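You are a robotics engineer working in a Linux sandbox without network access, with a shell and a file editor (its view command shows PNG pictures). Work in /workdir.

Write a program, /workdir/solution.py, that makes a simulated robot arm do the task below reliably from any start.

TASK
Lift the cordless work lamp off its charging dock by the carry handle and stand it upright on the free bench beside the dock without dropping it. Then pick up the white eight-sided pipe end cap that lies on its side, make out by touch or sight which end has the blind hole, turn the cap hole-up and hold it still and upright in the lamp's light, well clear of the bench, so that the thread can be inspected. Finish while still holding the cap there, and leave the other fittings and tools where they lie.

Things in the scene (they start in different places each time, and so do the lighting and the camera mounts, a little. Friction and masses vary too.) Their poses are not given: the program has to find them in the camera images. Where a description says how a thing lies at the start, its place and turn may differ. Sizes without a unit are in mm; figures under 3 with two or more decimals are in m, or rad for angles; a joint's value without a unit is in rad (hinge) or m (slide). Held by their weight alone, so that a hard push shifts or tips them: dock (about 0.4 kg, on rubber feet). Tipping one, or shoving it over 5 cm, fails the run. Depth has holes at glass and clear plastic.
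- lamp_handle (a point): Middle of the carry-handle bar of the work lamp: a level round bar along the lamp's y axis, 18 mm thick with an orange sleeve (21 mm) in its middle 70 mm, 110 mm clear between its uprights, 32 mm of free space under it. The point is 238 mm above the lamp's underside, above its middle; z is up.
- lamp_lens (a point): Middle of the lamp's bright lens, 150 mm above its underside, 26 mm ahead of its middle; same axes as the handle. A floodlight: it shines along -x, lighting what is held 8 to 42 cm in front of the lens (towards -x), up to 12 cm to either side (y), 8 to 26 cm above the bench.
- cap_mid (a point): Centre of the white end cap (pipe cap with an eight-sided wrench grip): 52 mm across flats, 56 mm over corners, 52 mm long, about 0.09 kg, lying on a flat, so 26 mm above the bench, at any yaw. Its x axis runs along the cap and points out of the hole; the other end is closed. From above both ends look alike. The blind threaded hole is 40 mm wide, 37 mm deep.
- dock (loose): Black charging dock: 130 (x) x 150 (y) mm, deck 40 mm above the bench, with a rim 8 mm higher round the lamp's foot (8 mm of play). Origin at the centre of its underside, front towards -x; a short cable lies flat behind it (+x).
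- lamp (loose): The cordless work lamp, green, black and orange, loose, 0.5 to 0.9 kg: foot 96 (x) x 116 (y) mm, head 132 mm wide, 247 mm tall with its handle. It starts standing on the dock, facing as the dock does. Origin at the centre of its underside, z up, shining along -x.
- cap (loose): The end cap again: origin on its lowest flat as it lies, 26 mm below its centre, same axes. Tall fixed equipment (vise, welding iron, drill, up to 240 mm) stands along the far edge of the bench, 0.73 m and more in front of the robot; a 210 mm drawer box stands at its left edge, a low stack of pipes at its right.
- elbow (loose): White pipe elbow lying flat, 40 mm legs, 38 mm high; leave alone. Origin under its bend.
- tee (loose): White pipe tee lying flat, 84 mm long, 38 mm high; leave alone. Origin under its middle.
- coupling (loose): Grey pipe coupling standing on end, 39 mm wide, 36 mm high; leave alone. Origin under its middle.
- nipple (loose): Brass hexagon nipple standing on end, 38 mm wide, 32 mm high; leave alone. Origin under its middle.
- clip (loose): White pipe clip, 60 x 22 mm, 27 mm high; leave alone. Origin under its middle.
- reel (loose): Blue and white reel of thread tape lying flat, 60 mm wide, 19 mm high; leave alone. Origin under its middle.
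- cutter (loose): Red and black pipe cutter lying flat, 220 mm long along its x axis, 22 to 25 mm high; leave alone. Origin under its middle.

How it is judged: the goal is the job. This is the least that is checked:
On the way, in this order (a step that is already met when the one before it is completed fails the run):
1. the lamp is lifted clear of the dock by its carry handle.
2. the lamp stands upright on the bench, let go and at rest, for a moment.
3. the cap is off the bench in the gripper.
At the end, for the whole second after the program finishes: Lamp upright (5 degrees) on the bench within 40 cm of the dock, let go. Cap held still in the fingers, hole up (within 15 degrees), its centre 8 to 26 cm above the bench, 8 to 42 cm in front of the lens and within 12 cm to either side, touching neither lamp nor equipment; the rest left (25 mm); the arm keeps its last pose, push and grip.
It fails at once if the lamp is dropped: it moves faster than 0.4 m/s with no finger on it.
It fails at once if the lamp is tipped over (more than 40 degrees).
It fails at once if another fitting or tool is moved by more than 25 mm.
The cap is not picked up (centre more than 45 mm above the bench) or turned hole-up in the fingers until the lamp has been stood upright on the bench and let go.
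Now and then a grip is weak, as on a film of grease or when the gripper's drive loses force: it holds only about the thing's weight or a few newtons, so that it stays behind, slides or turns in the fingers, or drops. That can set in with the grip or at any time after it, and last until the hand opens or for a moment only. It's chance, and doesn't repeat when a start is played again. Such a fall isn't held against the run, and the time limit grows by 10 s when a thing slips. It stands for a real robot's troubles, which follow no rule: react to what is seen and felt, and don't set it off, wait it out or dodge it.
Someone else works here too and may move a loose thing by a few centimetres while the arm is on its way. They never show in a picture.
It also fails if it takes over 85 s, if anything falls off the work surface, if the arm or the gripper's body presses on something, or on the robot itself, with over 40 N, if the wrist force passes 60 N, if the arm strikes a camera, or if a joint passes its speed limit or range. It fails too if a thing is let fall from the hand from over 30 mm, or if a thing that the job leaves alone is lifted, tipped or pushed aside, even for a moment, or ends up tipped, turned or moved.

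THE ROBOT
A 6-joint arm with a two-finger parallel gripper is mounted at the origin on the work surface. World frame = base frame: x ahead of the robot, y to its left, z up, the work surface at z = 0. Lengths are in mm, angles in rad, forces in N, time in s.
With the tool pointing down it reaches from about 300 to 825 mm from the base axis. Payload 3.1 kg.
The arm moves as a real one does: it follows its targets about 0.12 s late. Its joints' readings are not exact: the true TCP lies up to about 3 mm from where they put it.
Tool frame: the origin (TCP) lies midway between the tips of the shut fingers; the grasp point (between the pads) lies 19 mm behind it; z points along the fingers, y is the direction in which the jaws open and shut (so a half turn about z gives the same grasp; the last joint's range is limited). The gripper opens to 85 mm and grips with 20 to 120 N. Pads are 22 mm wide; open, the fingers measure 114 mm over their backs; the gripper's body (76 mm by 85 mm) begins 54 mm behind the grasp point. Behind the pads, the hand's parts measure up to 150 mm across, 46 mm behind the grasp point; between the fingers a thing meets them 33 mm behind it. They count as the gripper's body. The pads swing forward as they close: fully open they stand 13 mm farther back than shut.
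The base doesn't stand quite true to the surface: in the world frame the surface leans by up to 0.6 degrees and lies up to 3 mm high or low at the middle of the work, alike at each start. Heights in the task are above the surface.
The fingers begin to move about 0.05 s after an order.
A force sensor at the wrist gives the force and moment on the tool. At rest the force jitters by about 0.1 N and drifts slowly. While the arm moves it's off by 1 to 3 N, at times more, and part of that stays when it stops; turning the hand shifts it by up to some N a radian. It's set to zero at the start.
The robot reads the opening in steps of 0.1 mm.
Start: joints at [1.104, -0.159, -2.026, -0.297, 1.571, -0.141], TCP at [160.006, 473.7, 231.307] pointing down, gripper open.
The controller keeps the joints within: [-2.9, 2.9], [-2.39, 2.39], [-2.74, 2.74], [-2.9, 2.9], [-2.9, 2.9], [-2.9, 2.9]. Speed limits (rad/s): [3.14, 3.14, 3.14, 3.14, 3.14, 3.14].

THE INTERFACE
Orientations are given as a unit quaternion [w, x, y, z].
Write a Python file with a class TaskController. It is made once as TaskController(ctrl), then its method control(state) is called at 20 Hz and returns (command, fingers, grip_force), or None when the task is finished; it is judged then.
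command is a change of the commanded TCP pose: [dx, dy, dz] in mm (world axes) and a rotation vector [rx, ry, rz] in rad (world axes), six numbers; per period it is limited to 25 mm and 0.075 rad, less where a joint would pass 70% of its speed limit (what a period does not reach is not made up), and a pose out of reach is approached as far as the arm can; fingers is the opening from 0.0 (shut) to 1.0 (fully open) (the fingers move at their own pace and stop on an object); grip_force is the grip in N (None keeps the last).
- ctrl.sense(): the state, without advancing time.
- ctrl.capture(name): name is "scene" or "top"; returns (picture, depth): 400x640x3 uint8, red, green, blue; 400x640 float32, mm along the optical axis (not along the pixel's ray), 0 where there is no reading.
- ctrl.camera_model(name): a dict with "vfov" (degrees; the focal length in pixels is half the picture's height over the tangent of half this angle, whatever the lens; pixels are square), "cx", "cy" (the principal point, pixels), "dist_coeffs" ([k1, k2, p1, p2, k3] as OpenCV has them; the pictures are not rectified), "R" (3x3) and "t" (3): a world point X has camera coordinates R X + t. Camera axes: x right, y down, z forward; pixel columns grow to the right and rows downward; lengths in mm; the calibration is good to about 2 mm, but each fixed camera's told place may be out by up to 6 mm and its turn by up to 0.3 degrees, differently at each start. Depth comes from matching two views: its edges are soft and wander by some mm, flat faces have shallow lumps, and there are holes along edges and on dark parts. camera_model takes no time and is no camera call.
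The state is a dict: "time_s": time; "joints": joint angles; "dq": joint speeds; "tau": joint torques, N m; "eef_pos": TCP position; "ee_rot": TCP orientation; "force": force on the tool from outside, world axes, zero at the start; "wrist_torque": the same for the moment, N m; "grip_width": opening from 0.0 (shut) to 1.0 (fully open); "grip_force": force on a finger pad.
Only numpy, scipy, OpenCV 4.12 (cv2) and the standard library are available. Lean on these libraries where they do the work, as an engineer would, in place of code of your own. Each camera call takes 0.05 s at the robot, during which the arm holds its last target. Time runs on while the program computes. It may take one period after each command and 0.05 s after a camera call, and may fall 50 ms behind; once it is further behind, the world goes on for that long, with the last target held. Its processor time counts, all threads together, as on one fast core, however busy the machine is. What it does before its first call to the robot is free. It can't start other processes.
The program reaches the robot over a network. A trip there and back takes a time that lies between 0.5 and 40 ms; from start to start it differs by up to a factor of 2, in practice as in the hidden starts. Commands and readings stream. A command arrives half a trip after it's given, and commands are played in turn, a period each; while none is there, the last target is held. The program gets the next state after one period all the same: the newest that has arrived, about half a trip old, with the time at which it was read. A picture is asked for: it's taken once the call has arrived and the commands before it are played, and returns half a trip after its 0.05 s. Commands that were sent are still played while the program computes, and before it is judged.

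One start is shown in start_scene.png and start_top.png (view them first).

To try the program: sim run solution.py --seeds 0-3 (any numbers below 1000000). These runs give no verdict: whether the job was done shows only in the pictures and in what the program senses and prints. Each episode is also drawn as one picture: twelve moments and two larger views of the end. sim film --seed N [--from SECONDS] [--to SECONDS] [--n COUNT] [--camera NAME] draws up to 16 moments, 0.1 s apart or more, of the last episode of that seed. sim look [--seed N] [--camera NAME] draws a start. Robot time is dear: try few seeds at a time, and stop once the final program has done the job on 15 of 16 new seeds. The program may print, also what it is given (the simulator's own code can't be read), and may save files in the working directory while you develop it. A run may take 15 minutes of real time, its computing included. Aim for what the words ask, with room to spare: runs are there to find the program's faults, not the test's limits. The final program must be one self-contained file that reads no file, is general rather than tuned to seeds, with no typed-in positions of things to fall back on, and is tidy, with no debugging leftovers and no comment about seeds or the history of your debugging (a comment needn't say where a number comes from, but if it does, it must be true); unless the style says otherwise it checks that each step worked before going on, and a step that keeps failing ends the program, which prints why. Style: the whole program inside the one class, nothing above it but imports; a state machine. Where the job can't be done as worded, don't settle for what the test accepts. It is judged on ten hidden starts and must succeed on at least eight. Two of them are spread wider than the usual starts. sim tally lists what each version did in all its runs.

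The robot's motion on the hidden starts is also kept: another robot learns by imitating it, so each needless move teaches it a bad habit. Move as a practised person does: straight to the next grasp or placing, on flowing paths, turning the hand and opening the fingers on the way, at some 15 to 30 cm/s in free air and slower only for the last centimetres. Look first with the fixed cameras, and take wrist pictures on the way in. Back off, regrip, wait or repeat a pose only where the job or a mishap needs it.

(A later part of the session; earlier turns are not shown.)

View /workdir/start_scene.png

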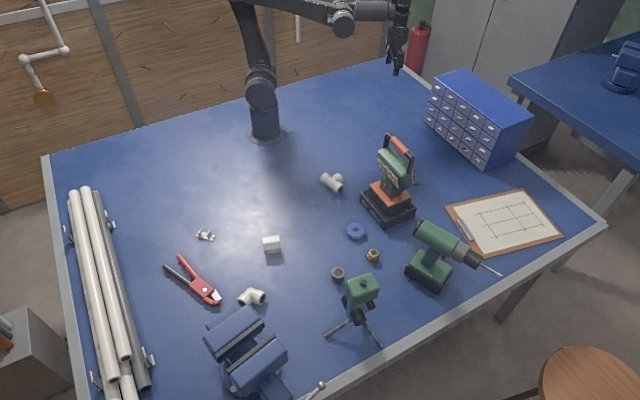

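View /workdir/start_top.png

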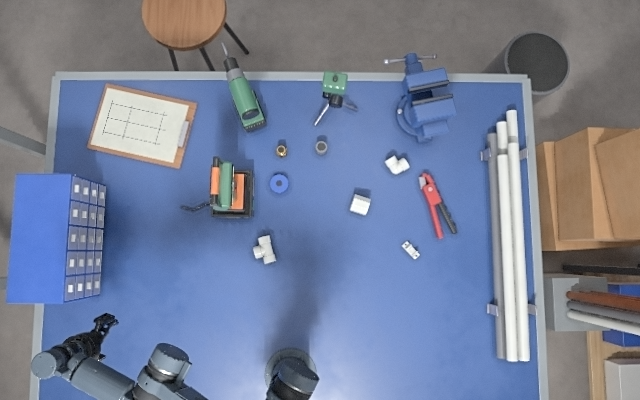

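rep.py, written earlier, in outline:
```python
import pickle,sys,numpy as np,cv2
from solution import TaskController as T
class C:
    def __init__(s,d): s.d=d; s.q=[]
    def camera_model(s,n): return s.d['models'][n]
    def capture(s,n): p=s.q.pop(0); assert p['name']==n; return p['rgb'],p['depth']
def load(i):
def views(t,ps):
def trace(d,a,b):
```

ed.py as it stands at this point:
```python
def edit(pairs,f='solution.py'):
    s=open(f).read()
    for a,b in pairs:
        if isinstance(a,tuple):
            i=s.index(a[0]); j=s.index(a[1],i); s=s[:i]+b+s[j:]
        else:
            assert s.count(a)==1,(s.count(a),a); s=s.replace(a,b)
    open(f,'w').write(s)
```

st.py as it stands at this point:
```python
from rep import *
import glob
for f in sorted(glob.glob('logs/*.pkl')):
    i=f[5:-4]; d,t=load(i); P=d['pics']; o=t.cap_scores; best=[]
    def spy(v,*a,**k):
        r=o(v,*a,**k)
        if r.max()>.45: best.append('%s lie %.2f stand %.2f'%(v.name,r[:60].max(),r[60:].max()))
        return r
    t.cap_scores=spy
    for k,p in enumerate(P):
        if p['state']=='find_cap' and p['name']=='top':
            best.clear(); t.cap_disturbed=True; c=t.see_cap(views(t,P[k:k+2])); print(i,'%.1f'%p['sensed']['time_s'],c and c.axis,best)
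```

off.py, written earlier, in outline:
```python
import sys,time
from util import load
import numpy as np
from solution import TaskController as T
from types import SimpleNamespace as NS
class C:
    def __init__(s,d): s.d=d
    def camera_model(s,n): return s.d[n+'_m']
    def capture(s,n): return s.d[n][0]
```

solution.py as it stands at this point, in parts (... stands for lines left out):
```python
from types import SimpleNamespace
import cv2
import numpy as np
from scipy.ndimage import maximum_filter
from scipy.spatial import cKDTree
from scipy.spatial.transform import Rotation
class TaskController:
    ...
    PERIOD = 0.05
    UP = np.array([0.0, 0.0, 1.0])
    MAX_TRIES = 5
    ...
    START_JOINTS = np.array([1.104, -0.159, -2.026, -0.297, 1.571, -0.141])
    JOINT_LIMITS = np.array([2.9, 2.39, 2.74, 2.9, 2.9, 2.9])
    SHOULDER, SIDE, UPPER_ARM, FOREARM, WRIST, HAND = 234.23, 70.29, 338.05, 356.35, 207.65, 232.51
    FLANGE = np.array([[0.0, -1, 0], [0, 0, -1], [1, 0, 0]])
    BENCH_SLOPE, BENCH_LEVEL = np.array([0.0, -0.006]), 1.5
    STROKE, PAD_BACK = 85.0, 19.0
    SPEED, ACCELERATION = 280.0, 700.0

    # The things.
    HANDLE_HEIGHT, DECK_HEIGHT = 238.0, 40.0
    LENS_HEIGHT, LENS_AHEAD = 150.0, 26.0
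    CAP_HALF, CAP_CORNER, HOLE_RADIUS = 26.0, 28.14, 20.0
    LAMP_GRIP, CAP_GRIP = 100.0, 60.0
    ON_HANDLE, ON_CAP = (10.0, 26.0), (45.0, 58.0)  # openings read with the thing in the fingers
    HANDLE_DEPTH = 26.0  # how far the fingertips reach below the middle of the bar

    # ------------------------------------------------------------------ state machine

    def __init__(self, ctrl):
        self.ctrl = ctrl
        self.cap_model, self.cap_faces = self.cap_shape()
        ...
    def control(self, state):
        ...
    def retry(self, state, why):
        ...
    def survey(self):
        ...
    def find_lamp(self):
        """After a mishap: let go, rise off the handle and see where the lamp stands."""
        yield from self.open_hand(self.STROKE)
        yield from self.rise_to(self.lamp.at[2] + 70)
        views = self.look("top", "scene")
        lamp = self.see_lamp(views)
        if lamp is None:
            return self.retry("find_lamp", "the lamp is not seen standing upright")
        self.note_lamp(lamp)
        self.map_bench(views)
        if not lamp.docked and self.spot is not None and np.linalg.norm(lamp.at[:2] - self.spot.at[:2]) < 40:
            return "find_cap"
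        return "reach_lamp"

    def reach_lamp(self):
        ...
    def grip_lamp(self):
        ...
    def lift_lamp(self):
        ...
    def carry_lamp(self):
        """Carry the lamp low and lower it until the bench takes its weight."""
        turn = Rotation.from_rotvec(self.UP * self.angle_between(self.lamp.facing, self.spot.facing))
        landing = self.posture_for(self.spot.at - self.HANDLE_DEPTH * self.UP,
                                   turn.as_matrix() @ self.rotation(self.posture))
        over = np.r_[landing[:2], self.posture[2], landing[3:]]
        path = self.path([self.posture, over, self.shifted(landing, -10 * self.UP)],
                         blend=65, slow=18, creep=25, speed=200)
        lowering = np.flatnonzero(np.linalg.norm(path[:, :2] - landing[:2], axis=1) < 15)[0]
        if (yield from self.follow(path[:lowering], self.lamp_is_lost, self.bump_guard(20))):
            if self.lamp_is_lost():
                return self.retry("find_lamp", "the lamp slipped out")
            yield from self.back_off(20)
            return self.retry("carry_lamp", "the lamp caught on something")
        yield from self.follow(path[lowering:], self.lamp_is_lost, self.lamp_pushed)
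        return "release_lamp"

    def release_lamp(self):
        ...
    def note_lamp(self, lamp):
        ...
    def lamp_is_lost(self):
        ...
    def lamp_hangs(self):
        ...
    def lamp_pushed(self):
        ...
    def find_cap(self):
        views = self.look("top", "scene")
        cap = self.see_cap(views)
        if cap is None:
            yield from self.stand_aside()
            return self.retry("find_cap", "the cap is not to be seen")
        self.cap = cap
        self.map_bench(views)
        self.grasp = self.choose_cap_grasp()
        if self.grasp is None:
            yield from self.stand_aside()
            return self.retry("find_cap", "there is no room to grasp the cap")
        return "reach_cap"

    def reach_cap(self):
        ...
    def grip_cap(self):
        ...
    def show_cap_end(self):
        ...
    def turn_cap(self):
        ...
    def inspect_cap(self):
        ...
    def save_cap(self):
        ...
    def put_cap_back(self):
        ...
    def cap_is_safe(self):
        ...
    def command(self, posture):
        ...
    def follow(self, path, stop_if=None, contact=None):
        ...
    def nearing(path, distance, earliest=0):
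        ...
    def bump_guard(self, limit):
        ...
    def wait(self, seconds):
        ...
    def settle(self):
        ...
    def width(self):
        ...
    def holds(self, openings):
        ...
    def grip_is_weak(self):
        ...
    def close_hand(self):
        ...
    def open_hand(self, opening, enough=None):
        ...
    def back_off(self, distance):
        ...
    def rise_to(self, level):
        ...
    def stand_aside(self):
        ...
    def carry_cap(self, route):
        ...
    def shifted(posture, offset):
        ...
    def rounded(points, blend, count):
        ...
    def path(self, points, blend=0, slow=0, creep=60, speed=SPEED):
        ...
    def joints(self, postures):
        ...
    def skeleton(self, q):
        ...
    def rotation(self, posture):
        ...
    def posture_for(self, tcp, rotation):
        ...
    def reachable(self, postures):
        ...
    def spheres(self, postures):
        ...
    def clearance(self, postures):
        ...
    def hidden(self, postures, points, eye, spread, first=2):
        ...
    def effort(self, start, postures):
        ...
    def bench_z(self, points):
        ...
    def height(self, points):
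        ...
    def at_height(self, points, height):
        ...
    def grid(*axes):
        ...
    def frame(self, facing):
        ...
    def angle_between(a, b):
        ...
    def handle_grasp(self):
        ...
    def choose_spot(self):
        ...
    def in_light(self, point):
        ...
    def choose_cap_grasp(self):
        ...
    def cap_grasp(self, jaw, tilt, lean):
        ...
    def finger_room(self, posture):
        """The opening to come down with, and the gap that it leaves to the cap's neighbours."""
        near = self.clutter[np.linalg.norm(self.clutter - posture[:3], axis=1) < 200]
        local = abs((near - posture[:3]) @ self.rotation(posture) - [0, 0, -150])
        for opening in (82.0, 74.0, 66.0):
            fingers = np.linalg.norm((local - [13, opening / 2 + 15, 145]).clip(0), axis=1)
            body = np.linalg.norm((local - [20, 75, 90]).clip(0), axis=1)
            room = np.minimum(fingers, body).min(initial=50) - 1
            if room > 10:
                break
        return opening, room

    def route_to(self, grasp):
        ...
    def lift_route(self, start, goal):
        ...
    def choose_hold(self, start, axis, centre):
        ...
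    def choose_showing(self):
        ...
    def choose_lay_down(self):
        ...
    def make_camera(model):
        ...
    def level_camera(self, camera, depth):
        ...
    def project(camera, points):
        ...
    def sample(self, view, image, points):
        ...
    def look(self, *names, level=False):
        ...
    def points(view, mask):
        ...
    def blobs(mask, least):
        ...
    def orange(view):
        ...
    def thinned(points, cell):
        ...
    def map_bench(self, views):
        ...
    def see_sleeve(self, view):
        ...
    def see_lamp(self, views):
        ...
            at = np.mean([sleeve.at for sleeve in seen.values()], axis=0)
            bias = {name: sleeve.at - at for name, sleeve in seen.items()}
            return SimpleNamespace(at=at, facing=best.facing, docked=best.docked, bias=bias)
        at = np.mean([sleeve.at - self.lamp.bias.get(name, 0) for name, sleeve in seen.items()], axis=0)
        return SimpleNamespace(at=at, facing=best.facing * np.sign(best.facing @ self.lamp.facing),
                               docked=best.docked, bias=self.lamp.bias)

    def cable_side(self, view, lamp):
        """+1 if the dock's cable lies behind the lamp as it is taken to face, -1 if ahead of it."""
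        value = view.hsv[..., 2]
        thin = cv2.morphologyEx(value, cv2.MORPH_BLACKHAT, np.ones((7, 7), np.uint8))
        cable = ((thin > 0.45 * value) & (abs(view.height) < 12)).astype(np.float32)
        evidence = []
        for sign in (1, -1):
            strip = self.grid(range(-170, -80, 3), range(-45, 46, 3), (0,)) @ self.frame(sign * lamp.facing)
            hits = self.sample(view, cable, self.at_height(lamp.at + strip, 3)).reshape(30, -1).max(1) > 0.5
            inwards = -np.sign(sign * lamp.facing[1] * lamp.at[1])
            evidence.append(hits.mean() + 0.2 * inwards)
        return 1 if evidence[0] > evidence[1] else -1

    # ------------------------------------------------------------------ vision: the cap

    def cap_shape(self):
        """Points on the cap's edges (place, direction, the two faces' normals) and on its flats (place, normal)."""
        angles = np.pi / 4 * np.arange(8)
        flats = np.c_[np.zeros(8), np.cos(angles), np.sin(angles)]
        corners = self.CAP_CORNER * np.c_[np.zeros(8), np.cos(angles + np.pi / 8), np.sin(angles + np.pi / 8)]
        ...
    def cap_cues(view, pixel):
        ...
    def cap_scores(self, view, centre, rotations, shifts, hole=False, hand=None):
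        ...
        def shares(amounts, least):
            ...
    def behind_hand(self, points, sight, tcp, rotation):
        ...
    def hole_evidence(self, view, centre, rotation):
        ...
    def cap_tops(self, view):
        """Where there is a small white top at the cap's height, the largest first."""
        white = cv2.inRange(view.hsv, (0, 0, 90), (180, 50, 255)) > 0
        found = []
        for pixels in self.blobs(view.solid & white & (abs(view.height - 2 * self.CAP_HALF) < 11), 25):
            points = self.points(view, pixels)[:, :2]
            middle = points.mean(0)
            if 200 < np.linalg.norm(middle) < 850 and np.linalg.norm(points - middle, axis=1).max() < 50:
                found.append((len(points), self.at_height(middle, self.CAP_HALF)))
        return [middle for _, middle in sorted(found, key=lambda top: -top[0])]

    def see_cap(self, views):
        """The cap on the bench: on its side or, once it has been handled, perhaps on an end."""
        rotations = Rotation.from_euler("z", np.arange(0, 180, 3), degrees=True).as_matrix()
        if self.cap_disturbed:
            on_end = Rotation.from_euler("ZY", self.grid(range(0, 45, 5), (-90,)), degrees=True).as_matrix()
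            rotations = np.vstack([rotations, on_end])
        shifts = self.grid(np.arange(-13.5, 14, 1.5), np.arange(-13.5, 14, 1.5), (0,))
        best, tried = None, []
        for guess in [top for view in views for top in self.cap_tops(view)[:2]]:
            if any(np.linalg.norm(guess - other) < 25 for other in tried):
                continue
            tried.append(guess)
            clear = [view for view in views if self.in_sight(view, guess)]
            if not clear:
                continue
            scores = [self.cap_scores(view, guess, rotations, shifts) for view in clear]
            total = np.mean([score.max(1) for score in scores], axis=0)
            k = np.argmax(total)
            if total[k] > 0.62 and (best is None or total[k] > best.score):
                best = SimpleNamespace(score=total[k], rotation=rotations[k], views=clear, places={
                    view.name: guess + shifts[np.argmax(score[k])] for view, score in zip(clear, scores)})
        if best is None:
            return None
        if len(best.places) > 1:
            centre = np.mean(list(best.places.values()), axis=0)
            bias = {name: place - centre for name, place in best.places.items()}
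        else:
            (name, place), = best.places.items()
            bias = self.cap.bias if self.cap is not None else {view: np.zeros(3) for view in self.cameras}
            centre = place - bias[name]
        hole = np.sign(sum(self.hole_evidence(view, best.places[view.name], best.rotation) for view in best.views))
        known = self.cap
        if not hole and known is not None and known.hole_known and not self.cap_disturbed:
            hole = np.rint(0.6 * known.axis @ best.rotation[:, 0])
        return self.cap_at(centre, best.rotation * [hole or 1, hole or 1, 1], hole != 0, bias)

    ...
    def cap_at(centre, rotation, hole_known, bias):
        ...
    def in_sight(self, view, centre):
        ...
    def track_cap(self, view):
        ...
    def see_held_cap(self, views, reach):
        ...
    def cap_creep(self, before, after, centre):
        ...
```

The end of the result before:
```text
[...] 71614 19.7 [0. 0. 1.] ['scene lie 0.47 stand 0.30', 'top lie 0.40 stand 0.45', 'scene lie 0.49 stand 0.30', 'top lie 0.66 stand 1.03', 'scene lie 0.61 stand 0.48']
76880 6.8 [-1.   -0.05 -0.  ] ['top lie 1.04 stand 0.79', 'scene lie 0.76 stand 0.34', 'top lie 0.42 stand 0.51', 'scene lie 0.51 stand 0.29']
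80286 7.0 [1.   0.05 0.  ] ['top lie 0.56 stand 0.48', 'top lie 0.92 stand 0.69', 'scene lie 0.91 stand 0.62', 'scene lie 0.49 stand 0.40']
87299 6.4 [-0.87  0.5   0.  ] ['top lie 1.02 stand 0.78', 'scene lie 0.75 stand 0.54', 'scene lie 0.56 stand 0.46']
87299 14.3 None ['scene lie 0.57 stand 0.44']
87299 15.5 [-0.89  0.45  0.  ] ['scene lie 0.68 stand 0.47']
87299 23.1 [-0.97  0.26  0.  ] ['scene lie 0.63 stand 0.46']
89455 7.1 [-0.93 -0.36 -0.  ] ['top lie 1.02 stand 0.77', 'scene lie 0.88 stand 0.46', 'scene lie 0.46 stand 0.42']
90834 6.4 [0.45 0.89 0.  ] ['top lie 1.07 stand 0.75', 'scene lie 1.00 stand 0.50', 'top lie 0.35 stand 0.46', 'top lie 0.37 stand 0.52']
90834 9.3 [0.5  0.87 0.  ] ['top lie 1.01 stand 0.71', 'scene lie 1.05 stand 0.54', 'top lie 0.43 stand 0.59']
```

```bash
cd /workdir; python3 - <<'E'
from rep import *
import glob
A={}
for f in sorted(glob.glob('logs/*.pkl')):
    d,t=load(f[5:-4]); P=d['pics']
    for k,p in enumerate(P):
        if p['state']=='find_cap' and p['name']=='top':
            V=views(t,P[k:k+2]); t.cap_disturbed=True; c=t.see_cap(V)
            if c is None: continue
            for v in V:
                white = cv2.inRange(v.hsv, (0, 0, 90), (180, 50, 255)) > 0
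                for px in t.blobs(v.solid&white&(abs(v.height-52)<11),25):
                    X=t.points(v,px)[:,:2]; m=X.mean(0)
                    if 200<np.linalg.norm(m)<850 and np.linalg.norm(X-m,axis=1).max()<50:
                        A.setdefault((v.name,bool(np.linalg.norm(m-c.centre[:2])<30)),[]).append((len(X),round(float(np.percentile(v.height[px],75)),1)))
for k in A: print(k,sorted(A[k],key=lambda a:a[1]))
E
```

```text
('top', False) [(27, 43.1), (41, 43.3), (41, 43.4), (27, 43.5), (30, 43.5), (33, 43.6), (46, 43.6), (46, 43.6), (26, 43.7), (57, 43.8), (25, 43.8), (56, 43.9), (33, 44.1), (178, 44.1), (41, 44.2), (29, 44.2), (77, 44.3), (86, 44.3), (54, 44.3), (45, 44.3), (52, 44.4), (43, 44.4), (282, 44.6), (80, 44.6), (132, 44.7), (231, 44.8), (127, 44.8), (81, 44.8), (26, 44.8), (93, 44.9), (175, 44.9), (117, 45.0), (43, 45.0), (112, 45.0), (107, 45.1), (120, 45.1), (62, 45.2), (163, 45.2), (135, 45.4), (38, 45.4), (126, 45.5), (33, 45.7), (56, 45.8), (35, 46.0), (25, 46.4), (49, 46.7), (27, 47.7), (40, 48.2), (25, 48.5), (48, 48.5), (28, 48.7), (33, 49.0), (34, 49.2), (26, 49.5), (25, 49.6), (30, 49.7), (40, 49.8), (29, 49.8), (42, 50.0), (38, 50.3), (38, 50.6), (29, 50.6), (33, 50.6), (41, 50.8), (37, 50.9), (26, 51.2), (45, 51.9), (33, 52.2), (33, 52.2), (37, 52.3), (51, 52.5), (33, 53.6), (39, 54.0), (62, 54.7), (45, 54.8), (39, 54.8), (59, 55.3), (63, 56.1), (71, 56.5), (63, 56.7), (69, 57.1), (43, 57.6), (78, 57.7), (82, 58.8), (39, 59.3), (55, 59.7), (40, 59.7), (28, 60.1), (27, 60.2), (34, 60.5), (32, 60.5), (26, 60.5), (49, 60.9), (29, 61.0), (27, 61.1), (43, 61.1), (35, 61.1), (36, 61.2), (82, 61.3), (35, 61.4), (25, 61.4), (51, 61.6), (26, 61.6), (38, 61.9)]
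('top', True) [(144, 49.6), (29, 49.9), (177, 49.9), (157, 50.6), (170, 50.6), (169, 50.7), (176, 51.3), (168, 51.5), (144, 51.7), (207, 51.8), (185, 51.9), (171, 51.9), (170, 52.5), (211, 52.6), (183, 52.6), (194, 52.7), (212, 52.7), (161, 52.8), (182, 52.9), (175, 53.8)]
('scene', False) [(47, 43.0), (33, 43.1), (26, 43.4), (31, 43.6), (72, 43.6), (69, 43.7), (78, 43.8), (44, 44.0), (26, 44.0), (45, 44.1), (54, 44.3), (59, 44.7), (53, 45.1), (56, 45.5), (39, 45.5), (40, 46.0), (51, 56.0), (35, 56.7), (34, 58.0), (27, 58.7), (31, 59.4), (30, 59.4), (38, 59.7), (46, 59.8), (29, 60.1), (36, 60.1), (37, 60.3), (31, 60.3), (57, 60.5), (41, 60.7), (48, 61.0), (42, 61.1), (28, 61.4), (35, 61.4), (80, 61.6), (50, 61.6), (76, 61.7), (91, 61.7), (37, 61.8), (99, 62.0), (51, 62.1), (28, 62.2), (35, 62.6)]
('scene', True) [(33, 44.9), (84, 49.1), (110, 49.2), (93, 49.3), (144, 49.5), (141, 49.8), (123, 49.9), (177, 49.9), (138, 49.9), (161, 49.9), (164, 50.0), (120, 50.0), (104, 50.1), (114, 50.1), (112, 50.1), (128, 50.6), (123, 50.8), (145, 51.3), (115, 51.3), (141, 51.5), (126, 52.0), (113, 52.0), (165, 53.4), (140, 53.4)]
```

```bash
cd /workdir; cat > e10.py <<'E'
from ed import edit
edit([
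("""            if 200 < np.linalg.norm(middle) < 850 and np.linalg.norm(points - middle, axis=1).max() < 50:
""","""            if (200 < np.linalg.norm(middle) < 850 and np.linalg.norm(points - middle, axis=1).max() < 50
                    and 47 < np.percentile(view.height[pixels], 75) < 57):
"""),
("self.cap_tops(view)[:2]","self.cap_tops(view)[:3]"),
("""            if total[k] > 0.62 and (best is None or total[k] > best.score):
""","""            rival = total[abs(rotations[:, :, 0] @ rotations[k][:, 0]) < 0.7].max()
            good = total[k] > np.mean([self.GOOD_FIT[view.name] for view in clear])
            if good and total[k] > rival + 0.08 / len(clear) and (best is None or total[k] > best.score):
"""),
("    HANDLE_DEPTH","    GOOD_FIT = {\"top\": 0.75, \"scene\": 0.58}  # the least score at which a thing is taken for the cap\n    HANDLE_DEPTH"),
("""        views = self.look("top", "scene")
        cap = self.see_cap(views)
        if cap is None:
            yield from self.stand_aside()
""","""        views = self.look("top", "scene")
        cap = self.see_cap(views)
        if cap is None:
            yield from self.stand_aside()
"""),
])
E
python3 e10.py; python3 st.py | cut -c1-140; awk 'length>120' solution.py; cat solution.py | sed -n 1,470p
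```

```text
106633 6.9 [ 0.21 -0.98 -0.  ] ['top lie 0.99 stand 0.76', 'scene lie 0.98 stand 0.45']
106633 10.3 [-0.21  0.98  0.  ] ['top lie 1.02 stand 0.76', 'scene lie 0.78 stand 0.49', 'top lie 0.46 stand 0.46']
53534 11.7 [ 0.87 -0.5  -0.  ] ['top lie 0.99 stand 0.75', 'scene lie 0.87 stand 0.69']
56123 6.9 [0.84 0.54 0.  ] ['top lie 1.03 stand 0.74', 'scene lie 0.75 stand 0.44', 'top lie 0.48 stand 0.44']
56123 16.9 None ['top lie 0.47 stand 0.32', 'scene lie 0.55 stand 0.46']
56123 18.1 None ['top lie 0.48 stand 0.44', 'top lie 0.49 stand 0.70', 'scene lie 0.53 stand 0.44', 'scene lie 0.66 stand 0.59']
56123 30.3 None ['top lie 0.49 stand 0.46', 'scene lie 0.61 stand 0.61']
56123 31.4 None ['top lie 0.50 stand 0.45', 'scene lie 0.60 stand 0.59']
56123 34.1 [-0. -0. -1.] ['top lie 0.68 stand 1.07', 'scene lie 0.58 stand 0.56', 'top lie 0.42 stand 0.48']
56123 43.0 [ 0.26 -0.97 -0.  ] ['top lie 1.04 stand 0.80', 'scene lie 0.80 stand 0.52', 'top lie 0.52 stand 0.48']
58704 7.4 [-0.89 -0.45 -0.  ] ['top lie 0.96 stand 0.78', 'scene lie 0.76 stand 0.40']
58730 6.8 [-0.78  0.63  0.  ] ['top lie 1.08 stand 0.84', 'scene lie 0.94 stand 0.65', 'scene lie 0.47 stand 0.42']
62594 7.0 [ 0.87 -0.5  -0.  ] ['top lie 1.01 stand 0.71', 'scene lie 0.87 stand 0.60']
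65761 7.0 [0.99 0.16 0.  ] ['top lie 0.99 stand 0.71', 'scene lie 0.91 stand 0.67']
65761 10.6 None []
65761 14.2 [0.99 0.16 0.  ] ['top lie 1.02 stand 0.74', 'scene lie 0.94 stand 0.66']
65761 20.8 [0.99 0.1  0.  ] ['scene lie 0.89 stand 0.69']
69339 6.8 [0. 1. 0.] ['top lie 1.00 stand 0.72', 'scene lie 0.94 stand 0.48']
71614 7.2 [0.36 0.93 0.  ] ['top lie 0.98 stand 0.73', 'scene lie 0.97 stand 0.52']
71614 19.7 None []
76880 6.8 [-1.   -0.05 -0.  ] ['top lie 1.04 stand 0.79', 'scene lie 0.76 stand 0.34']
80286 7.0 [1.   0.05 0.  ] ['top lie 0.92 stand 0.69', 'scene lie 0.91 stand 0.62', 'top lie 0.44 stand 0.46', 'scene lie 0.48 stand 0.35']
87299 6.4 [-0.87  0.5   0.  ] ['top lie 1.02 stand 0.78', 'scene lie 0.75 stand 0.54']
87299 14.3 None ['top lie 0.40 stand 0.46', 'scene lie 0.57 stand 0.44']
87299 15.5 [-0.89  0.45  0.  ] ['scene lie 0.68 stand 0.47']
87299 23.1 [-0.97  0.26  0.  ] ['scene lie 0.63 stand 0.46']
89455 7.1 [-0.93 -0.36 -0.  ] ['top lie 1.02 stand 0.77', 'scene lie 0.88 stand 0.46']
90834 6.4 [0.45 0.89 0.  ] ['top lie 1.07 stand 0.75', 'scene lie 1.00 stand 0.50', 'top lie 0.35 stand 0.46']
90834 9.3 [0.5  0.87 0.  ] ['top lie 1.01 stand 0.71', 'scene lie 1.05 stand 0.54']
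from types import SimpleNamespace

import cv2
import numpy as np
from scipy.ndimage import maximum_filter
from scipy.spatial import cKDTree
from scipy.spatial.transform import Rotation


class TaskController:
    """Stands the work lamp beside its dock, then holds the end cap hole-up in its light.

    A state machine: each state is a generator that yields one command a period and returns the
    name of the next state. Lengths are in mm, angles in rad, forces in N.

    An arm posture is (x, y, z, pitch, q5, q6): the TCP, the slope of the link after joint 4, and the
    last two joints. Paths that are straight in postures stay clear of the wrist's singularity.
    """

    PERIOD = 0.05
    UP = np.array([0.0, 0.0, 1.0])
    MAX_TRIES = 5

    # The arm and its cell.
    START_JOINTS = np.array([1.104, -0.159, -2.026, -0.297, 1.571, -0.141])
    JOINT_LIMITS = np.array([2.9, 2.39, 2.74, 2.9, 2.9, 2.9])
    SHOULDER, SIDE, UPPER_ARM, FOREARM, WRIST, HAND = 234.23, 70.29, 338.05, 356.35, 207.65, 232.51
    FLANGE = np.array([[0.0, -1, 0], [0, 0, -1], [1, 0, 0]])
    BENCH_SLOPE, BENCH_LEVEL = np.array([0.0, -0.006]), 1.5
    STROKE, PAD_BACK = 85.0, 19.0
    SPEED, ACCELERATION = 280.0, 700.0

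    # The things.
    HANDLE_HEIGHT, DECK_HEIGHT = 238.0, 40.0
    LENS_HEIGHT, LENS_AHEAD = 150.0, 26.0
    CAP_HALF, CAP_CORNER, HOLE_RADIUS = 26.0, 28.14, 20.0
    LAMP_GRIP, CAP_GRIP = 100.0, 60.0
    ON_HANDLE, ON_CAP = (10.0, 26.0), (45.0, 58.0)  # openings read with the thing in the fingers
    GOOD_FIT = {"top": 0.75, "scene": 0.58}  # the least score at which a thing is taken for the cap
    HANDLE_DEPTH = 26.0  # how far the fingertips reach below the middle of the bar

    # ------------------------------------------------------------------ state machine

    def __init__(self, ctrl):
        self.ctrl = ctrl
        self.cap_model, self.cap_faces = self.cap_shape()
        self.cameras = {name: self.make_camera(ctrl.camera_model(name)) for name in ("top", "scene")}
        q = self.START_JOINTS
        self.posture = np.r_[self.skeleton(q[None]).tcp[0], q[1] - q[2] + q[3], q[4:]]
        self.opening, self.grip = self.STROKE, self.LAMP_GRIP
        self.sensed = self.lamp = self.dock = self.cap = self.held = self.grasp = self.spot = None
        self.clutter = self.flat_things = self.obstacles = self.unloaded = None
        self.cap_disturbed, self.corrections, self.weak_periods = False, 0, 0
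        self.failures = {}
        self.states = {state.__name__: state for state in (
            self.survey, self.find_lamp, self.reach_lamp, self.grip_lamp, self.lift_lamp, self.carry_lamp,
            self.release_lamp, self.find_cap, self.reach_cap, self.grip_cap, self.show_cap_end, self.turn_cap,
            self.inspect_cap, self.save_cap, self.put_cap_back)}
        self.running = self.survey()

    def control(self, state):
        self.sensed = state
        self.weak_periods = self.weak_periods + 1 if state["grip_force"] < 0.55 * self.grip else 0
        while True:
            try:
                return next(self.running)
            except StopIteration as ended:
                if ended.value is None:
                    return None
                self.running = self.states[ended.value]()

    def retry(self, state, why):
        """The state to go on with after a mishap, or None if the same mishap keeps coming back."""
        self.failures[why] = self.failures.get(why, 0) + 1
        if self.failures[why] >= self.MAX_TRIES:
            print(f"Giving up: {why}.")
            return None
        print(f"{self.sensed['time_s']:.1f} s: {why}; going on with {state}.")
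        return state

    # ------------------------------------------------------------------ states: the lamp

    def survey(self):
        """Level both cameras on the bench, and find the lamp on its dock."""
        yield self.command(self.posture)
        views = self.look("top", "scene", level=True)
        self.lamp = self.see_lamp(views)
        if self.lamp is None:
            return self.retry("survey", "the lamp's handle is not to be seen")
        self.lamp.facing *= self.cable_side(views[0], self.lamp)
        self.dock = self.lamp
        self.cap = self.see_cap(views)
        self.map_bench(views)
        return "reach_lamp"

    def find_lamp(self):
        """After a mishap: let go, rise off the handle and see where the lamp stands."""
        yield from self.open_hand(self.STROKE)
        yield from self.rise_to(self.lamp.at[2] + 70)
        views = self.look("top", "scene")
        lamp = self.see_lamp(views)
        if lamp is None:
            return self.retry("find_lamp", "the lamp is not seen standing upright")
        self.note_lamp(lamp)
        self.map_bench(views)
        if not lamp.docked and self.spot is not None and np.linalg.norm(lamp.at[:2] - self.spot.at[:2]) < 40:
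            return "find_cap"
        return "reach_lamp"

    def reach_lamp(self):
        """Go for the handle, with a last look on the way in."""
        self.spot = self.choose_spot()
        if self.spot is None:
            return self.retry("find_lamp", "there is no free bench beside the dock")
        grasp = self.handle_grasp()
        distance = np.linalg.norm(grasp[:2] - self.posture[:2])
        above = self.shifted(grasp, (100 if distance > 100 else 65) * self.UP)
        route = [self.posture, above, grasp]
        if distance > 180:
            route.insert(1, above + (self.posture - above) * 130 / distance)
            route[1][2] = above[2] - 10
        path = self.path(route, blend=55 if distance > 100 else 25, slow=25)
        last_look = self.nearing(path, 72, earliest=12)
        self.opening, self.grip = 70.0, self.LAMP_GRIP
        if last_look:
            if (yield from self.follow(path[:last_look], contact=self.bump_guard(20))):
                return self.retry("find_lamp", "the hand bumped into something on its way to the lamp")
            seen = self.see_lamp(self.look("scene"))
            if seen is None:
                return self.retry("find_lamp", "the lamp went out of sight")
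            if np.linalg.norm(seen.at - self.lamp.at) > 8 or seen.facing @ self.lamp.facing < 0.97:
                self.note_lamp(seen)
                return self.retry("reach_lamp", "the lamp has been moved")
        if (yield from self.follow(path[last_look:], contact=self.bump_guard(12))):
            return self.retry("find_lamp", "the fingers struck the lamp")
        return "grip_lamp"

    def grip_lamp(self):
        yield from self.settle()
        self.unloaded = self.sensed["force"].copy()
        yield from self.close_hand()
        if self.lamp_is_lost():
            return self.retry("find_lamp", "the fingers did not close on the handle")
        return "lift_lamp"

    def lift_lamp(self):
        """Straight up over the dock's rim; the lamp must hang in the hand before it is taken sideways."""
        start = self.posture
        yield from self.follow(self.path([start, self.shifted(start, 42 * self.UP)], speed=110), self.grip_is_weak)
        for _ in range(10):
            if self.grip_is_weak() or (self.sensed["eef_pos"][2] > start[2] + 24 and self.lamp_hangs()):
                break
            yield self.command(self.posture)
        if not self.lamp_is_lost() and (self.grip_is_weak() or not self.lamp_hangs()):
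            yield from self.follow(self.path([self.posture, start], slow=10, creep=30, speed=110),
                                   self.lamp_is_lost, self.lamp_pushed)
            return self.retry("find_lamp", "the grip on the handle is weak")
        if self.lamp_is_lost():
            return self.retry("find_lamp", "the lamp stayed behind")
        return "carry_lamp"

    def carry_lamp(self):
        """Carry the lamp low and lower it until the bench takes its weight."""
        turn = Rotation.from_rotvec(self.UP * self.angle_between(self.lamp.facing, self.spot.facing))
        landing = self.posture_for(self.spot.at - self.HANDLE_DEPTH * self.UP,
                                   turn.as_matrix() @ self.rotation(self.posture))
        over = np.r_[landing[:2], self.posture[2], landing[3:]]
        path = self.path([self.posture, over, self.shifted(landing, -10 * self.UP)],
                         blend=65, slow=18, creep=25, speed=200)
        lowering = np.flatnonzero(np.linalg.norm(path[:, :2] - landing[:2], axis=1) < 15)[0]
        if (yield from self.follow(path[:lowering], self.lamp_is_lost, self.bump_guard(20))):
            if self.lamp_is_lost():
                return self.retry("find_lamp", "the lamp slipped out")
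            yield from self.back_off(20)
            return self.retry("carry_lamp", "the lamp caught on something")
        yield from self.follow(path[lowering:], self.lamp_is_lost, self.lamp_pushed)
        return "release_lamp"

    def release_lamp(self):
        yield from self.wait(0.1)
        if self.lamp_is_lost():
            return self.retry("find_lamp", "the lamp slipped out")
        self.lamp = SimpleNamespace(at=self.spot.at, facing=self.spot.facing, docked=False, bias=self.lamp.bias)
        if self.lamp_hangs():
            return self.retry("carry_lamp", "the bench has not taken the lamp's weight")
        yield from self.open_hand(70.0, enough=30.0)
        return "find_cap"

    def note_lamp(self, lamp):
        self.lamp = lamp
        if lamp.docked:
            self.dock = lamp

    def lamp_is_lost(self):
        return not self.holds(self.ON_HANDLE)

    def lamp_hangs(self):
        return self.sensed["force"][2] < self.unloaded[2] - 2.5

    def lamp_pushed(self):
        return self.sensed["force"][2] > self.unloaded[2] + 1.0

    # ------------------------------------------------------------------ states: the cap

    def find_cap(self):
        views = self.look("top", "scene")
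        cap = self.see_cap(views)
        if cap is None:
            yield from self.stand_aside()
            return self.retry("find_cap", "the cap is not to be seen")
        self.cap = cap
        self.map_bench(views)
        self.grasp = self.choose_cap_grasp()
        if self.grasp is None:
            yield from self.stand_aside()
            return self.retry("find_cap", "there is no room to grasp the cap")
        return "reach_cap"

    def reach_cap(self):
        """Go for the cap, with a last look on the way in: is it still there, and does the lamp stand?"""
        grasp = self.grasp
        path = self.path(grasp.route, blend=grasp.blend, slow=25)
        last_look = self.nearing(path, 88, earliest=12)
        self.opening, self.grip = grasp.opening, self.CAP_GRIP
        if last_look:
            if (yield from self.follow(path[:last_look], contact=self.bump_guard(20))):
                yield from self.back_off(40)
                return self.retry("find_cap", "the hand bumped into something on its way to the cap")
            view, = self.look("scene")
            lamp = self.see_lamp([view]) or self.see_lamp(self.look("top"))
            if lamp is None or lamp.docked:
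                return self.retry("find_lamp", "the lamp is not seen standing on the bench")
            if np.linalg.norm(lamp.at - self.lamp.at) > 15:
                self.lamp = lamp
            cap = self.track_cap(view)
            if cap is None:
                yield from self.back_off(80)
                return self.retry("find_cap", "the cap went out of sight")
            if cap is not self.cap:
                self.cap = cap
                self.grasp = self.choose_cap_grasp()
                return self.retry("reach_cap" if self.grasp else "find_cap", "the cap has been moved")
        if (yield from self.follow(path[last_look:], contact=self.bump_guard(10))):
            self.cap_disturbed = True
            yield from self.back_off(110)
            return self.retry("find_cap", "the fingers struck something at the cap")
        return "grip_cap"

    def grip_cap(self):
        yield from self.settle()
        yield from self.close_hand()
        self.cap_disturbed = True
        if not self.holds(self.ON_CAP):
            yield from self.open_hand(self.grasp.opening)
            yield from self.back_off(110)
            return self.retry("find_cap", "the fingers did not close on the cap's flats")
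        self.held, self.corrections = self.grasp.held, 0
        return "turn_cap" if self.held.hole_known else "show_cap_end"

    def show_cap_end(self):
        """The cap lay side-on to the cameras: swing an end into view while lifting it."""
        route = self.choose_showing()
        if route is None:
            return self.retry("put_cap_back", "there is no room to show the cap's end")
        if not (yield from self.carry_cap(route)):
            return "save_cap"
        seen = self.see_held_cap(self.look("scene"), reach=12)
        if seen is None or not seen.hole_known:
            return self.retry("put_cap_back", "the cap's hole could not be made out")
        self.held = SimpleNamespace(axis=self.held.axis * np.sign(self.held.axis @ seen.axis), hole_known=True,
                                    centre=self.held.centre)
        return "turn_cap"

    def turn_cap(self):
        hold = self.choose_hold(self.posture, self.held.axis, self.held.centre)
        if hold is None:
            return self.retry("put_cap_back", "this grip cannot turn the hole up")
        return "inspect_cap" if (yield from self.carry_cap(hold.route)) else "save_cap"

    def inspect_cap(self):
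        """Make sure by sight that the cap is hole-up, in the light, and still."""
        views = self.look("top", "scene")
        seen = self.see_held_cap(views, reach=90)
        lamp = self.see_lamp(views)
        if lamp is not None and np.linalg.norm(lamp.at - self.lamp.at) > 15:
            self.lamp = lamp
        yield self.command(self.posture)
        if not self.cap_is_safe():
            return "save_cap"
        if seen is None:
            return self.retry("put_cap_back", "the cap is not seen where it should be in the fingers")
        rotation = self.rotation(self.posture)
        centre = self.posture[:3] + rotation @ seen.centre
        tilt = np.degrees(np.arccos(np.clip((rotation @ seen.axis)[2], -1, 1)))
        if tilt > 7.5:
            self.held, self.corrections = seen, self.corrections + 1
            return self.retry("turn_cap" if self.corrections < 3 else "put_cap_back", "the cap turned in the fingers")
        if not self.in_light(centre):
            return self.retry("turn_cap", "the cap is not in the light")
        yield from self.wait(0.2)
        creep = self.cap_creep(views[1], self.look("scene")[0], centre)
        yield self.command(self.posture)
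        if not self.cap_is_safe():
            return "save_cap"
        if creep > 3:
            return self.retry("put_cap_back", "the cap is sliding in the fingers")
        print(f"Done: the cap is held hole-up in the lamp's light, about {tilt:.0f} degrees off upright.")
        return None

    def save_cap(self):
        """The grip has gone weak or the cap is gone: get it back onto the bench for a new grip."""
        if self.holds(self.ON_CAP):
            if np.linalg.norm((self.posture - self.grasp.posture) * [1, 1, 0.2, 100, 100, 100]) > 18:
                return self.retry("put_cap_back", "the grip on the cap is weak")
            yield from self.follow(self.path([self.posture, self.grasp.posture], slow=15),
                                   lambda: not self.holds(self.ON_CAP))
            if self.holds(self.ON_CAP):
                yield from self.settle()
                yield from self.open_hand(self.grasp.opening, enough=64.0)
                return self.retry("grip_cap", "the grip on the cap is weak")
        self.opening = self.STROKE
        yield from self.rise_to(125)
        yield from self.wait(0.4)
        return self.retry("find_cap", "the cap slipped out")

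    def put_cap_back(self):
        """Lay the cap down for a better grip."""
        route = self.choose_lay_down()
        if route is None:
            return self.retry("put_cap_back", "there is no room to lay the cap down")
        path = self.path(route, blend=40, slow=28, creep=22)
        lowering = self.nearing(path, 28)
        if (yield from self.follow(path[:lowering], lambda: not self.holds(self.ON_CAP))):
            return "save_cap"
        yield from self.follow(path[lowering:], contact=self.bump_guard(4.5))
        yield from self.open_hand(76.0)
        yield from self.back_off(110)
        return "find_cap"

    def cap_is_safe(self):
        return self.holds(self.ON_CAP) and not self.grip_is_weak()

    # ------------------------------------------------------------------ motion

    def command(self, posture):
        turn = Rotation.from_matrix(self.rotation(posture) @ self.rotation(self.posture).T).as_rotvec()
        step = np.r_[posture[:3] - self.posture[:3], turn]
        self.posture = posture
        return step, self.opening / self.STROKE, self.grip

    def follow(self, path, stop_if=None, contact=None):
        """Play a path; True if it was cut short. On `contact` the target goes back to where the hand is."""
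        played = [self.posture]
        for posture in path:
            yield self.command(posture)
            played.append(posture)
            if stop_if is not None and stop_if():
                return True
            if contact is not None and contact():
                recent = played[:-5:-1]
                reached = np.argmin([np.linalg.norm(p[:3] - self.sensed["eef_pos"]) for p in recent])
                for earlier in recent[1:reached + 1]:
                    yield self.command(earlier)
                return True
        return False

    @staticmethod
    def nearing(path, distance, earliest=0):
        """The period from which a path stays within `distance` of its end; 0 if that is before `earliest`."""
        far = np.flatnonzero(np.linalg.norm(path[:, :3] - path[-1, :3], axis=1) > distance)
        return far[-1] + 1 if len(far) > earliest else 0

    def bump_guard(self, limit):
        before = self.sensed["force"].copy()
        return lambda: np.linalg.norm(self.sensed["force"] - before) > limit

    def wait(self, seconds):
        for _ in range(round(seconds / self.PERIOD)):
            yield self.command(self.posture)

    def settle(self):
        for _ in range(8):
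            yield self.command(self.posture)
            if np.linalg.norm(self.sensed["eef_pos"] - self.posture[:3]) < 2 and abs(self.sensed["dq"]).max() < 0.05:
                return

    def width(self):
        return self.sensed["grip_width"] * self.STROKE

    def holds(self, openings):
        return openings[0] < self.width() < openings[1]

    def grip_is_weak(self):
        return self.weak_periods >= 3

    def close_hand(self):
        self.opening = 0.0
        for period in range(30):
            before = self.width()
            yield self.command(self.posture)
            if abs(self.width() - before) < 0.3 and (period > 8 or not self.weak_periods):
                return

    def open_hand(self, opening, enough=None):
        self.opening = opening
        for _ in range(20):
            yield self.command(self.posture)
            if self.width() > (enough or opening - 4):
                return

    def back_off(self, distance):
        away = -distance * self.rotation(self.posture)[:, 2]
        yield from self.follow(self.path([self.posture, self.shifted(self.posture, away)]))
        yield from self.settle()

    def rise_to(self, level):
        if self.posture[2] < level - 5:
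            yield from self.follow(self.path([self.posture, np.r_[self.posture[:2], level, self.posture[3:]]]))
        yield from self.settle()

    def stand_aside(self):
        """Get the hand out of the cameras' way: up if it is low, otherwise over to the lamp."""
        if self.posture[2] < 190:
            yield from self.rise_to(210)
            return
        high = np.r_[self.posture[:2], self.lamp.at[2] + 80, self.posture[3:]]
        aside = np.r_[self.lamp.at[:2], high[2], np.pi / 2, np.pi / 2, self.posture[5]]
        yield from self.follow(self.path([self.posture, high, aside], blend=40), contact=self.bump_guard(20))
        yield from self.settle()

    def carry_cap(self, route):
        """Move with the cap in hand; False if the grip fails on the way."""
        if (yield from self.follow(self.path(route, blend=45), lambda: not self.cap_is_safe())):
            return False
        yield from self.settle()
        return True

    @staticmethod
    def shifted(posture, offset):
        return posture + np.r_[offset, 0, 0, 0]

    @staticmethod
    def rounded(points, blend, count):
        """A polyline of postures with its corners rounded, `count` samples to each piece."""
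        points = np.array(points)
        scale = np.array([1, 1, 1, 100, 100, 100])
        t = np.linspace(0, 1, count + 1)[1:, None]
        pieces = [points[:1]]
        for k, radius in enumerate(np.broadcast_to(blend, len(points) - 2), 1):
            corner, ends = points[k], []
            for other, outer in ((points[k - 1], k == 1), (points[k + 1], k == len(points) - 2)):
                length = np.linalg.norm((other - corner) * scale) + 1e-9
                ends.append(corner + (other - corner) * min(radius / length, 0.8 if outer else 0.5))
            pieces.append((1 - t) * pieces[-1][-1] + t * ends[0])
            pieces.append((1 - t) ** 2 * ends[0] + 2 * t * (1 - t) * corner + t ** 2 * ends[1])
        pieces.append((1 - t) * pieces[-1][-1] + t * points[-1])
        return np.vstack(pieces)

    def path(self, points, blend=0, slow=0, creep=60, speed=SPEED):
        """One posture a period through the points, easing off to `creep` for the last `slow` mm."""
        line = self.rounded(points, blend, 60)
        line = line[np.r_[True, abs(np.diff(line, axis=0)).max(1) > 1e-6]]
        if len(line) < 3:
            return line
        q = self.joints(line)
        rotations = Rotation.from_matrix(self.skeleton(q).rotation)
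        steps = np.max([np.linalg.norm(np.diff(line[:, :3], axis=0), axis=1),
                        230 * (rotations[1:] * rotations[:-1].inv()).magnitude(),
                        165 * abs(np.diff(q, axis=0)).max(1)], axis=0)
        s = np.r_[0, np.cumsum(steps)]
```

```bash
cd /workdir; cat > e11.py <<'E'
from ed import edit
edit([
("""        found = []
        for pixels in self.blobs(view.solid & white & (abs(view.height - 2 * self.CAP_HALF) < 11), 25):
""","""        lowest = 41 if self.cap_disturbed and view.name == "top" else 47  # an upturned cap's thin rim reads low
        found = []
        for pixels in self.blobs(view.solid & white & (view.height > lowest - 6) & (view.height < 63), 25):
"""),
("and 47 < np.percentile","and lowest < np.percentile"),
("self.cap_tops(view)[:3]","self.cap_tops(view)[:4]"),
("""            if np.linalg.norm(lamp.at - self.lamp.at) > 15:
                self.lamp = lamp
""","""            if self.lamp_has_moved(lamp, 15):
                self.lamp = lamp
"""),
("if lamp is not None and np.linalg.norm(lamp.at - self.lamp.at) > 15:","if lamp is not None and self.lamp_has_moved(lamp, 15):"),
("if np.linalg.norm(seen.at - self.lamp.at) > 8 or seen.facing @ self.lamp.facing < 0.97:","if self.lamp_has_moved(seen, 8):"),
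("    def lamp_is_lost(self):","""    def lamp_has_moved(self, seen, distance):
        return np.linalg.norm(seen.at - self.lamp.at) > distance or seen.facing @ self.lamp.facing < np.cos(0.22)

    def lamp_is_lost(self):"""),
("(82.0, 74.0, 66.0)","(82.0, 76.0, 70.0, 64.0)"),
("np.array([0.0, -0.006]), 1.5\n","np.array([0.0, -0.006]), 1.5  # the bench's plane, calibrated with both cameras\n"),
("""        self.sensed = self.lamp = self.dock = self.cap = self.held = self.grasp = self.spot = None
""","""        self.sensed = None
        self.lamp = self.dock = self.spot = None  # each with `at` (the handle's middle) and `facing`
        self.cap = self.held = self.grasp = None  # the cap on the bench, the cap in the tool frame, the grasp
"""),
])
E
python3 e11.py; python3 st.py | cut -c1-210; awk 'length>120' solution.py
sed -i 's/^        return 1 if evidence/        print(np.round(evidence,2),end=" ")\n&/' <(cat solution.py) 2>/dev/null
python3 - <<'E'
import off,numpy as np
ns={};exec(open('solution.py').read().replace("            inwards =","            print(round(hits.mean(),2),end=' ')\n            inwards ="),ns)
for i in range(16):
    t=off.setup(i); ns['TaskController'].cable_side(t,t.look('top')[0],t.lamp); print(end='| ')
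E
OMP_NUM_THREADS=1 python3 wide.py 1
```

```text
106633 6.9 [ 0.21 -0.98 -0.  ] ['top lie 1.02 stand 0.76', 'scene lie 0.96 stand 0.45', 'top lie 0.52 stand 0.47']
106633 10.3 [-0.21  0.98  0.  ] ['top lie 1.05 stand 0.76', 'scene lie 0.80 stand 0.50', 'top lie 0.45 stand 0.45', 'scene lie 0.46 stand 0.22']
53534 11.7 [ 0.84 -0.54 -0.  ] ['top lie 0.98 stand 0.75', 'scene lie 0.88 stand 0.69']
56123 6.9 [0.84 0.54 0.  ] ['top lie 1.04 stand 0.76', 'scene lie 0.73 stand 0.42', 'top lie 0.50 stand 0.46', 'top lie 0.46 stand 0.31']
56123 16.9 None ['scene lie 0.55 stand 0.46']
56123 18.1 None ['top lie 0.52 stand 0.45', 'top lie 0.51 stand 0.70', 'scene lie 0.52 stand 0.44', 'scene lie 0.66 stand 0.59']
56123 30.3 None ['top lie 0.54 stand 0.48', 'scene lie 0.61 stand 0.61']
56123 31.4 None ['top lie 0.48 stand 0.44', 'scene lie 0.60 stand 0.59']
56123 34.1 [-0. -0. -1.] ['top lie 0.67 stand 1.07', 'scene lie 0.57 stand 0.56', 'top lie 0.41 stand 0.47']
56123 43.0 [ 0.26 -0.97 -0.  ] ['top lie 1.05 stand 0.81', 'scene lie 0.81 stand 0.51', 'top lie 0.47 stand 0.44']
58704 7.4 [-0.89 -0.45 -0.  ] ['top lie 0.97 stand 0.83', 'scene lie 0.84 stand 0.45']
58730 6.8 [-0.78  0.63  0.  ] ['top lie 1.08 stand 0.84', 'scene lie 0.93 stand 0.66', 'top lie 0.48 stand 0.32', 'scene lie 0.47 stand 0.42']
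62594 7.0 [ 0.89 -0.45 -0.  ] ['top lie 1.00 stand 0.71', 'scene lie 0.86 stand 0.59']
65761 7.0 [0.99 0.16 0.  ] ['top lie 1.00 stand 0.71', 'scene lie 0.91 stand 0.67']
65761 10.6 None []
65761 14.2 [0.99 0.16 0.  ] ['top lie 1.01 stand 0.74', 'scene lie 0.95 stand 0.67']
65761 20.8 None ['top lie 0.51 stand 0.63', 'scene lie 0.59 stand 0.50']
69339 6.8 [0. 1. 0.] ['top lie 1.00 stand 0.72', 'scene lie 0.93 stand 0.48']
71614 7.2 [0.36 0.93 0.  ] ['top lie 0.98 stand 0.73', 'scene lie 0.98 stand 0.50']
71614 19.7 [0. 0. 1.] ['top lie 0.78 stand 1.04', 'scene lie 0.65 stand 0.59']
76880 6.8 [-1.   -0.05 -0.  ] ['top lie 1.04 stand 0.80', 'scene lie 0.75 stand 0.33', 'scene lie 0.45 stand 0.32']
80286 7.0 [0.99 0.1  0.  ] ['top lie 0.92 stand 0.70', 'scene lie 0.89 stand 0.62', 'top lie 0.42 stand 0.46']
87299 6.4 [-0.87  0.5   0.  ] ['top lie 1.00 stand 0.78', 'scene lie 0.72 stand 0.53', 'top lie 0.68 stand 0.69', 'scene lie 0.59 stand 0.42']
87299 14.3 None ['scene lie 0.57 stand 0.44']
87299 15.5 [-0.89  0.45  0.  ] ['scene lie 0.68 stand 0.47']
87299 23.1 [-0.97  0.26  0.  ] ['scene lie 0.63 stand 0.46']
89455 7.1 [-0.93 -0.36 -0.  ] ['top lie 1.04 stand 0.78', 'scene lie 0.89 stand 0.47', 'top lie 0.27 stand 0.51']
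90834 6.4 [0.45 0.89 0.  ] ['top lie 1.05 stand 0.77', 'scene lie 0.99 stand 0.52', 'top lie 0.35 stand 0.46']
90834 9.3 [0.45 0.89 0.  ] ['top lie 1.03 stand 0.71', 'scene lie 1.02 stand 0.54']
0.4 0.23 | 0.5 0.0 | 0.77 0.23 | 0.67 0.0 | 0.33 0.0 | 0.23 0.0 | 0.13 0.0 | 0.17 0.0 | 0.6 0.13 | 0.77 0.0 | 0.2 0.17 | 0.57 0.27 | 0.5 0.0 | 0.13 0.0 | 0.77 0.0 | 0.0 0.0 | nohold 15 [ 337.08 -292.62   29.26] -1
160 0 [4.47 5.37 6.08] 0.13353873100000002
```

```bash
cd /workdir; cat > e12.py <<'E'
from ed import edit
edit([
("""        best, tried = None, []
""","""        best = None
"""),
("""            if any(np.linalg.norm(guess - other) < 25 for other in tried):
                continue
            tried.append(guess)
""","""            if best is not None and np.linalg.norm(guess - best.guess) < 15:
                continue
"""),
("""SimpleNamespace(score=total[k], rotation=rotations[k], views=clear, places={""","""SimpleNamespace(score=total[k], guess=guess, rotation=rotations[k], views=clear, places={"""),
("self.cable_side(views[0], self.lamp)","self.cable_side(views, self.lamp)"),
(("    def cable_side","    # ------------------------------------------------------------------ vision: the cap"),'''    def cable_side(self, views, lamp):
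        """+1 if the dock's cable lies behind the lamp as it is taken to face, -1 if ahead of it."""
        evidence = {1: 0.0, -1: 0.0}
        for view in views:
            value = view.hsv[..., 2]
            thin = cv2.morphologyEx(value, cv2.MORPH_BLACKHAT, np.ones((5, 5), np.uint8))
            cable = ((thin > 0.3 * value) & (abs(view.height) < 12)).astype(np.float32)
            for sign in evidence:
                strip = self.grid(range(-170, -80, 3), range(-45, 46, 3), (0,)) @ self.frame(sign * lamp.facing)
                rows = self.sample(view, cable, self.at_height(lamp.at + strip, 3)).reshape(30, -1)
                evidence[sign] += np.mean(rows.max(1) > 0.5)
        inwards = -np.sign(lamp.facing[1] * lamp.at[1])  # in doubt, it faces the middle of the bench
        return 1 if evidence[1] - evidence[-1] + 0.4 * inwards > 0 else -1

'''),
])
E
python3 e12.py; python3 st.py | cut -c1-40 | paste - - -
python3 - <<'E'
import off,numpy as np
ns={};exec(open('solution.py').read().replace("        inwards =","        print(np.round(list(evidence.values()),2),end=' ')\n        inwards ="),ns)
for i in range(16):
    t=off.setup(i); ns['TaskController'].cable_side(t,t.look('top','scene'),t.lamp); print(t.lamp.facing[1]<0,end='| ')
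E
```

```text
106633 6.9 [ 0.21 -0.98 -0.  ] ['top lie	106633 10.3 [-0.21  0.98  0.  ] ['top li	53534 11.7 [ 0.84 -0.54 -0.  ] ['top lie
56123 6.9 [0.84 0.54 0.  ] ['top lie 1.0	56123 16.9 None ['scene lie 0.55 stand 0	56123 18.1 None ['top lie 0.52 stand 0.4
56123 30.3 None ['top lie 0.54 stand 0.4	56123 31.4 None ['top lie 0.48 stand 0.4	56123 34.1 [-0. -0. -1.] ['top lie 0.67 
56123 43.0 [ 0.26 -0.97 -0.  ] ['top lie	58704 7.4 [-0.89 -0.45 -0.  ] ['top lie 	58730 6.8 [-0.78  0.63  0.  ] ['top lie 
62594 7.0 [ 0.89 -0.45 -0.  ] ['top lie 	65761 7.0 [0.99 0.16 0.  ] ['top lie 1.0	65761 10.6 None []
65761 14.2 [0.99 0.16 0.  ] ['top lie 1.	65761 20.8 [0.99 0.1  0.  ] ['top lie 0.	69339 6.8 [0. 1. 0.] ['top lie 1.00 stan
71614 7.2 [0.36 0.93 0.  ] ['top lie 0.9	71614 19.7 [0. 0. 1.] ['top lie 0.78 sta	76880 6.8 [-1.   -0.05 -0.  ] ['top lie 
80286 7.0 [0.99 0.1  0.  ] ['top lie 0.9	87299 6.4 [-0.87  0.5   0.  ] ['top lie 	87299 14.3 None ['scene lie 0.57 stand 0
87299 15.5 [-0.89  0.45  0.  ] ['scene l	87299 23.1 [-0.97  0.26  0.  ] ['scene l	89455 7.1 [-0.93 -0.36 -0.  ] ['top lie 
90834 6.4 [0.45 0.89 0.  ] ['top lie 1.0	90834 9.3 [0.45 0.89 0.  ] ['top lie 1.0	
[1.63 0.57] True| [0.63 0.  ] True| [1.4  0.93] True| [0.97 0.07] True| [1.03 0.  ] True| [0.8 0. ] True| [0.5 0. ] True| [0.53 0.  ] True| [0.83 0.27] True| [0.83 0.03] True| [1.27 0.83] True| [1.73 0.27] True| [1.1 0. ] True| [1.03 0.  ] True| [0.83 0.  ] True| [1.23 0.2 ] True|
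```

```bash
cd /workdir; sim run solution.py --seeds 100-107 | tee final.txt
```

```text
seed 100: ran (16.79 s, 0.18 s of it while the program computed)
  peaks (forces smoothed over 0.04 s; joint_speed as a share of its limit): {'wrist_N': 10.79, 'joint_speed': 0.54}
  printed:
    Done: the cap is held hole-up in the lamp's light, about 0 degrees off upright.
seed 101: ran (16.61 s, 0.23 s of it while the program computed)
  peaks (forces smoothed over 0.04 s; joint_speed as a share of its limit): {'wrist_N': 9.62, 'joint_speed': 0.44}
  printed:
    Done: the cap is held hole-up in the lamp's light, about 0 degrees off upright.
seed 102: ran (18.72 s, 0.26 s of it while the program computed)
  peaks (forces smoothed over 0.04 s; joint_speed as a share of its limit): {'wrist_N': 11.86, 'joint_speed': 0.39}; upsets: ['cap was moved 26 mm at 9.4 s']
  printed:
    10.1 s: the cap has been moved; going on with reach_cap.
    Done: the cap is held hole-up in the lamp's light, about 0 degrees off upright.
seed 103: ran (25.13 s, 0.44 s of it while the program computed)
  peaks (forces smoothed over 0.04 s; joint_speed as a share of its limit): {'wrist_N': 12.47, 'joint_speed': 0.54}; upsets: ['cap was moved 18 mm at 9.8 s']
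  printed:
    10.4 s: the cap has been moved; going on with reach_cap.
    14.1 s: the cap's hole could not be made out; going on with put_cap_back.
    Done: the cap is held hole-up in the lamp's light, about 0 degrees off upright.
seed 104: ran (16.26 s, 0.05 s of it while the program computed)
  peaks (forces smoothed over 0.04 s; joint_speed as a share of its limit): {'wrist_N': 10.16, 'joint_speed': 0.37}
  printed:
    Done: the cap is held hole-up in the lamp's light, about 0 degrees off upright.
seed 105: ran (16.15 s)
  peaks (forces smoothed over 0.04 s; joint_speed as a share of its limit): {'wrist_N': 9.77, 'joint_speed': 0.37}; upsets: ['cap was moved 29 mm at 9.4 s']
  printed:
    9.7 s: the cap has been moved; going on with reach_cap.
    Done: the cap is held hole-up in the lamp's light, about 0 degrees off upright.
seed 106: ran (16.6 s, 0.13 s of it while the program computed)
  peaks (forces smoothed over 0.04 s; joint_speed as a share of its limit): {'wrist_N': 12.99, 'joint_speed': 0.51}
  printed:
    Done: the cap is held hole-up in the lamp's light, about 0 degrees off upright.
seed 107: ran (23.32 s, 0.18 s of it while the program computed)
  peaks (forces smoothed over 0.04 s; joint_speed as a share of its limit): {'wrist_N': 12.73, 'joint_speed': 0.48}
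  printed:
    12.2 s: the cap's hole could not be made out; going on with put_cap_back.
    Done: the cap is held hole-up in the lamp's light, about 0 degrees off upright.
seed 100 drawn, picture: /workdir/pics/film_49_100.png
seed 101 drawn, picture: /workdir/pics/film_49_101.png
seed 102 drawn, picture: /workdir/pics/film_49_102.png
seed 103 drawn, picture: /workdir/pics/film_49_103.png
seed 104 drawn, picture: /workdir/pics/film_49_104.png
seed 105 drawn, picture: /workdir/pics/film_49_105.png
seed 106 drawn, picture: /workdir/pics/film_49_106.png
seed 107 drawn, picture: /workdir/pics/film_49_107.png
8 run
```

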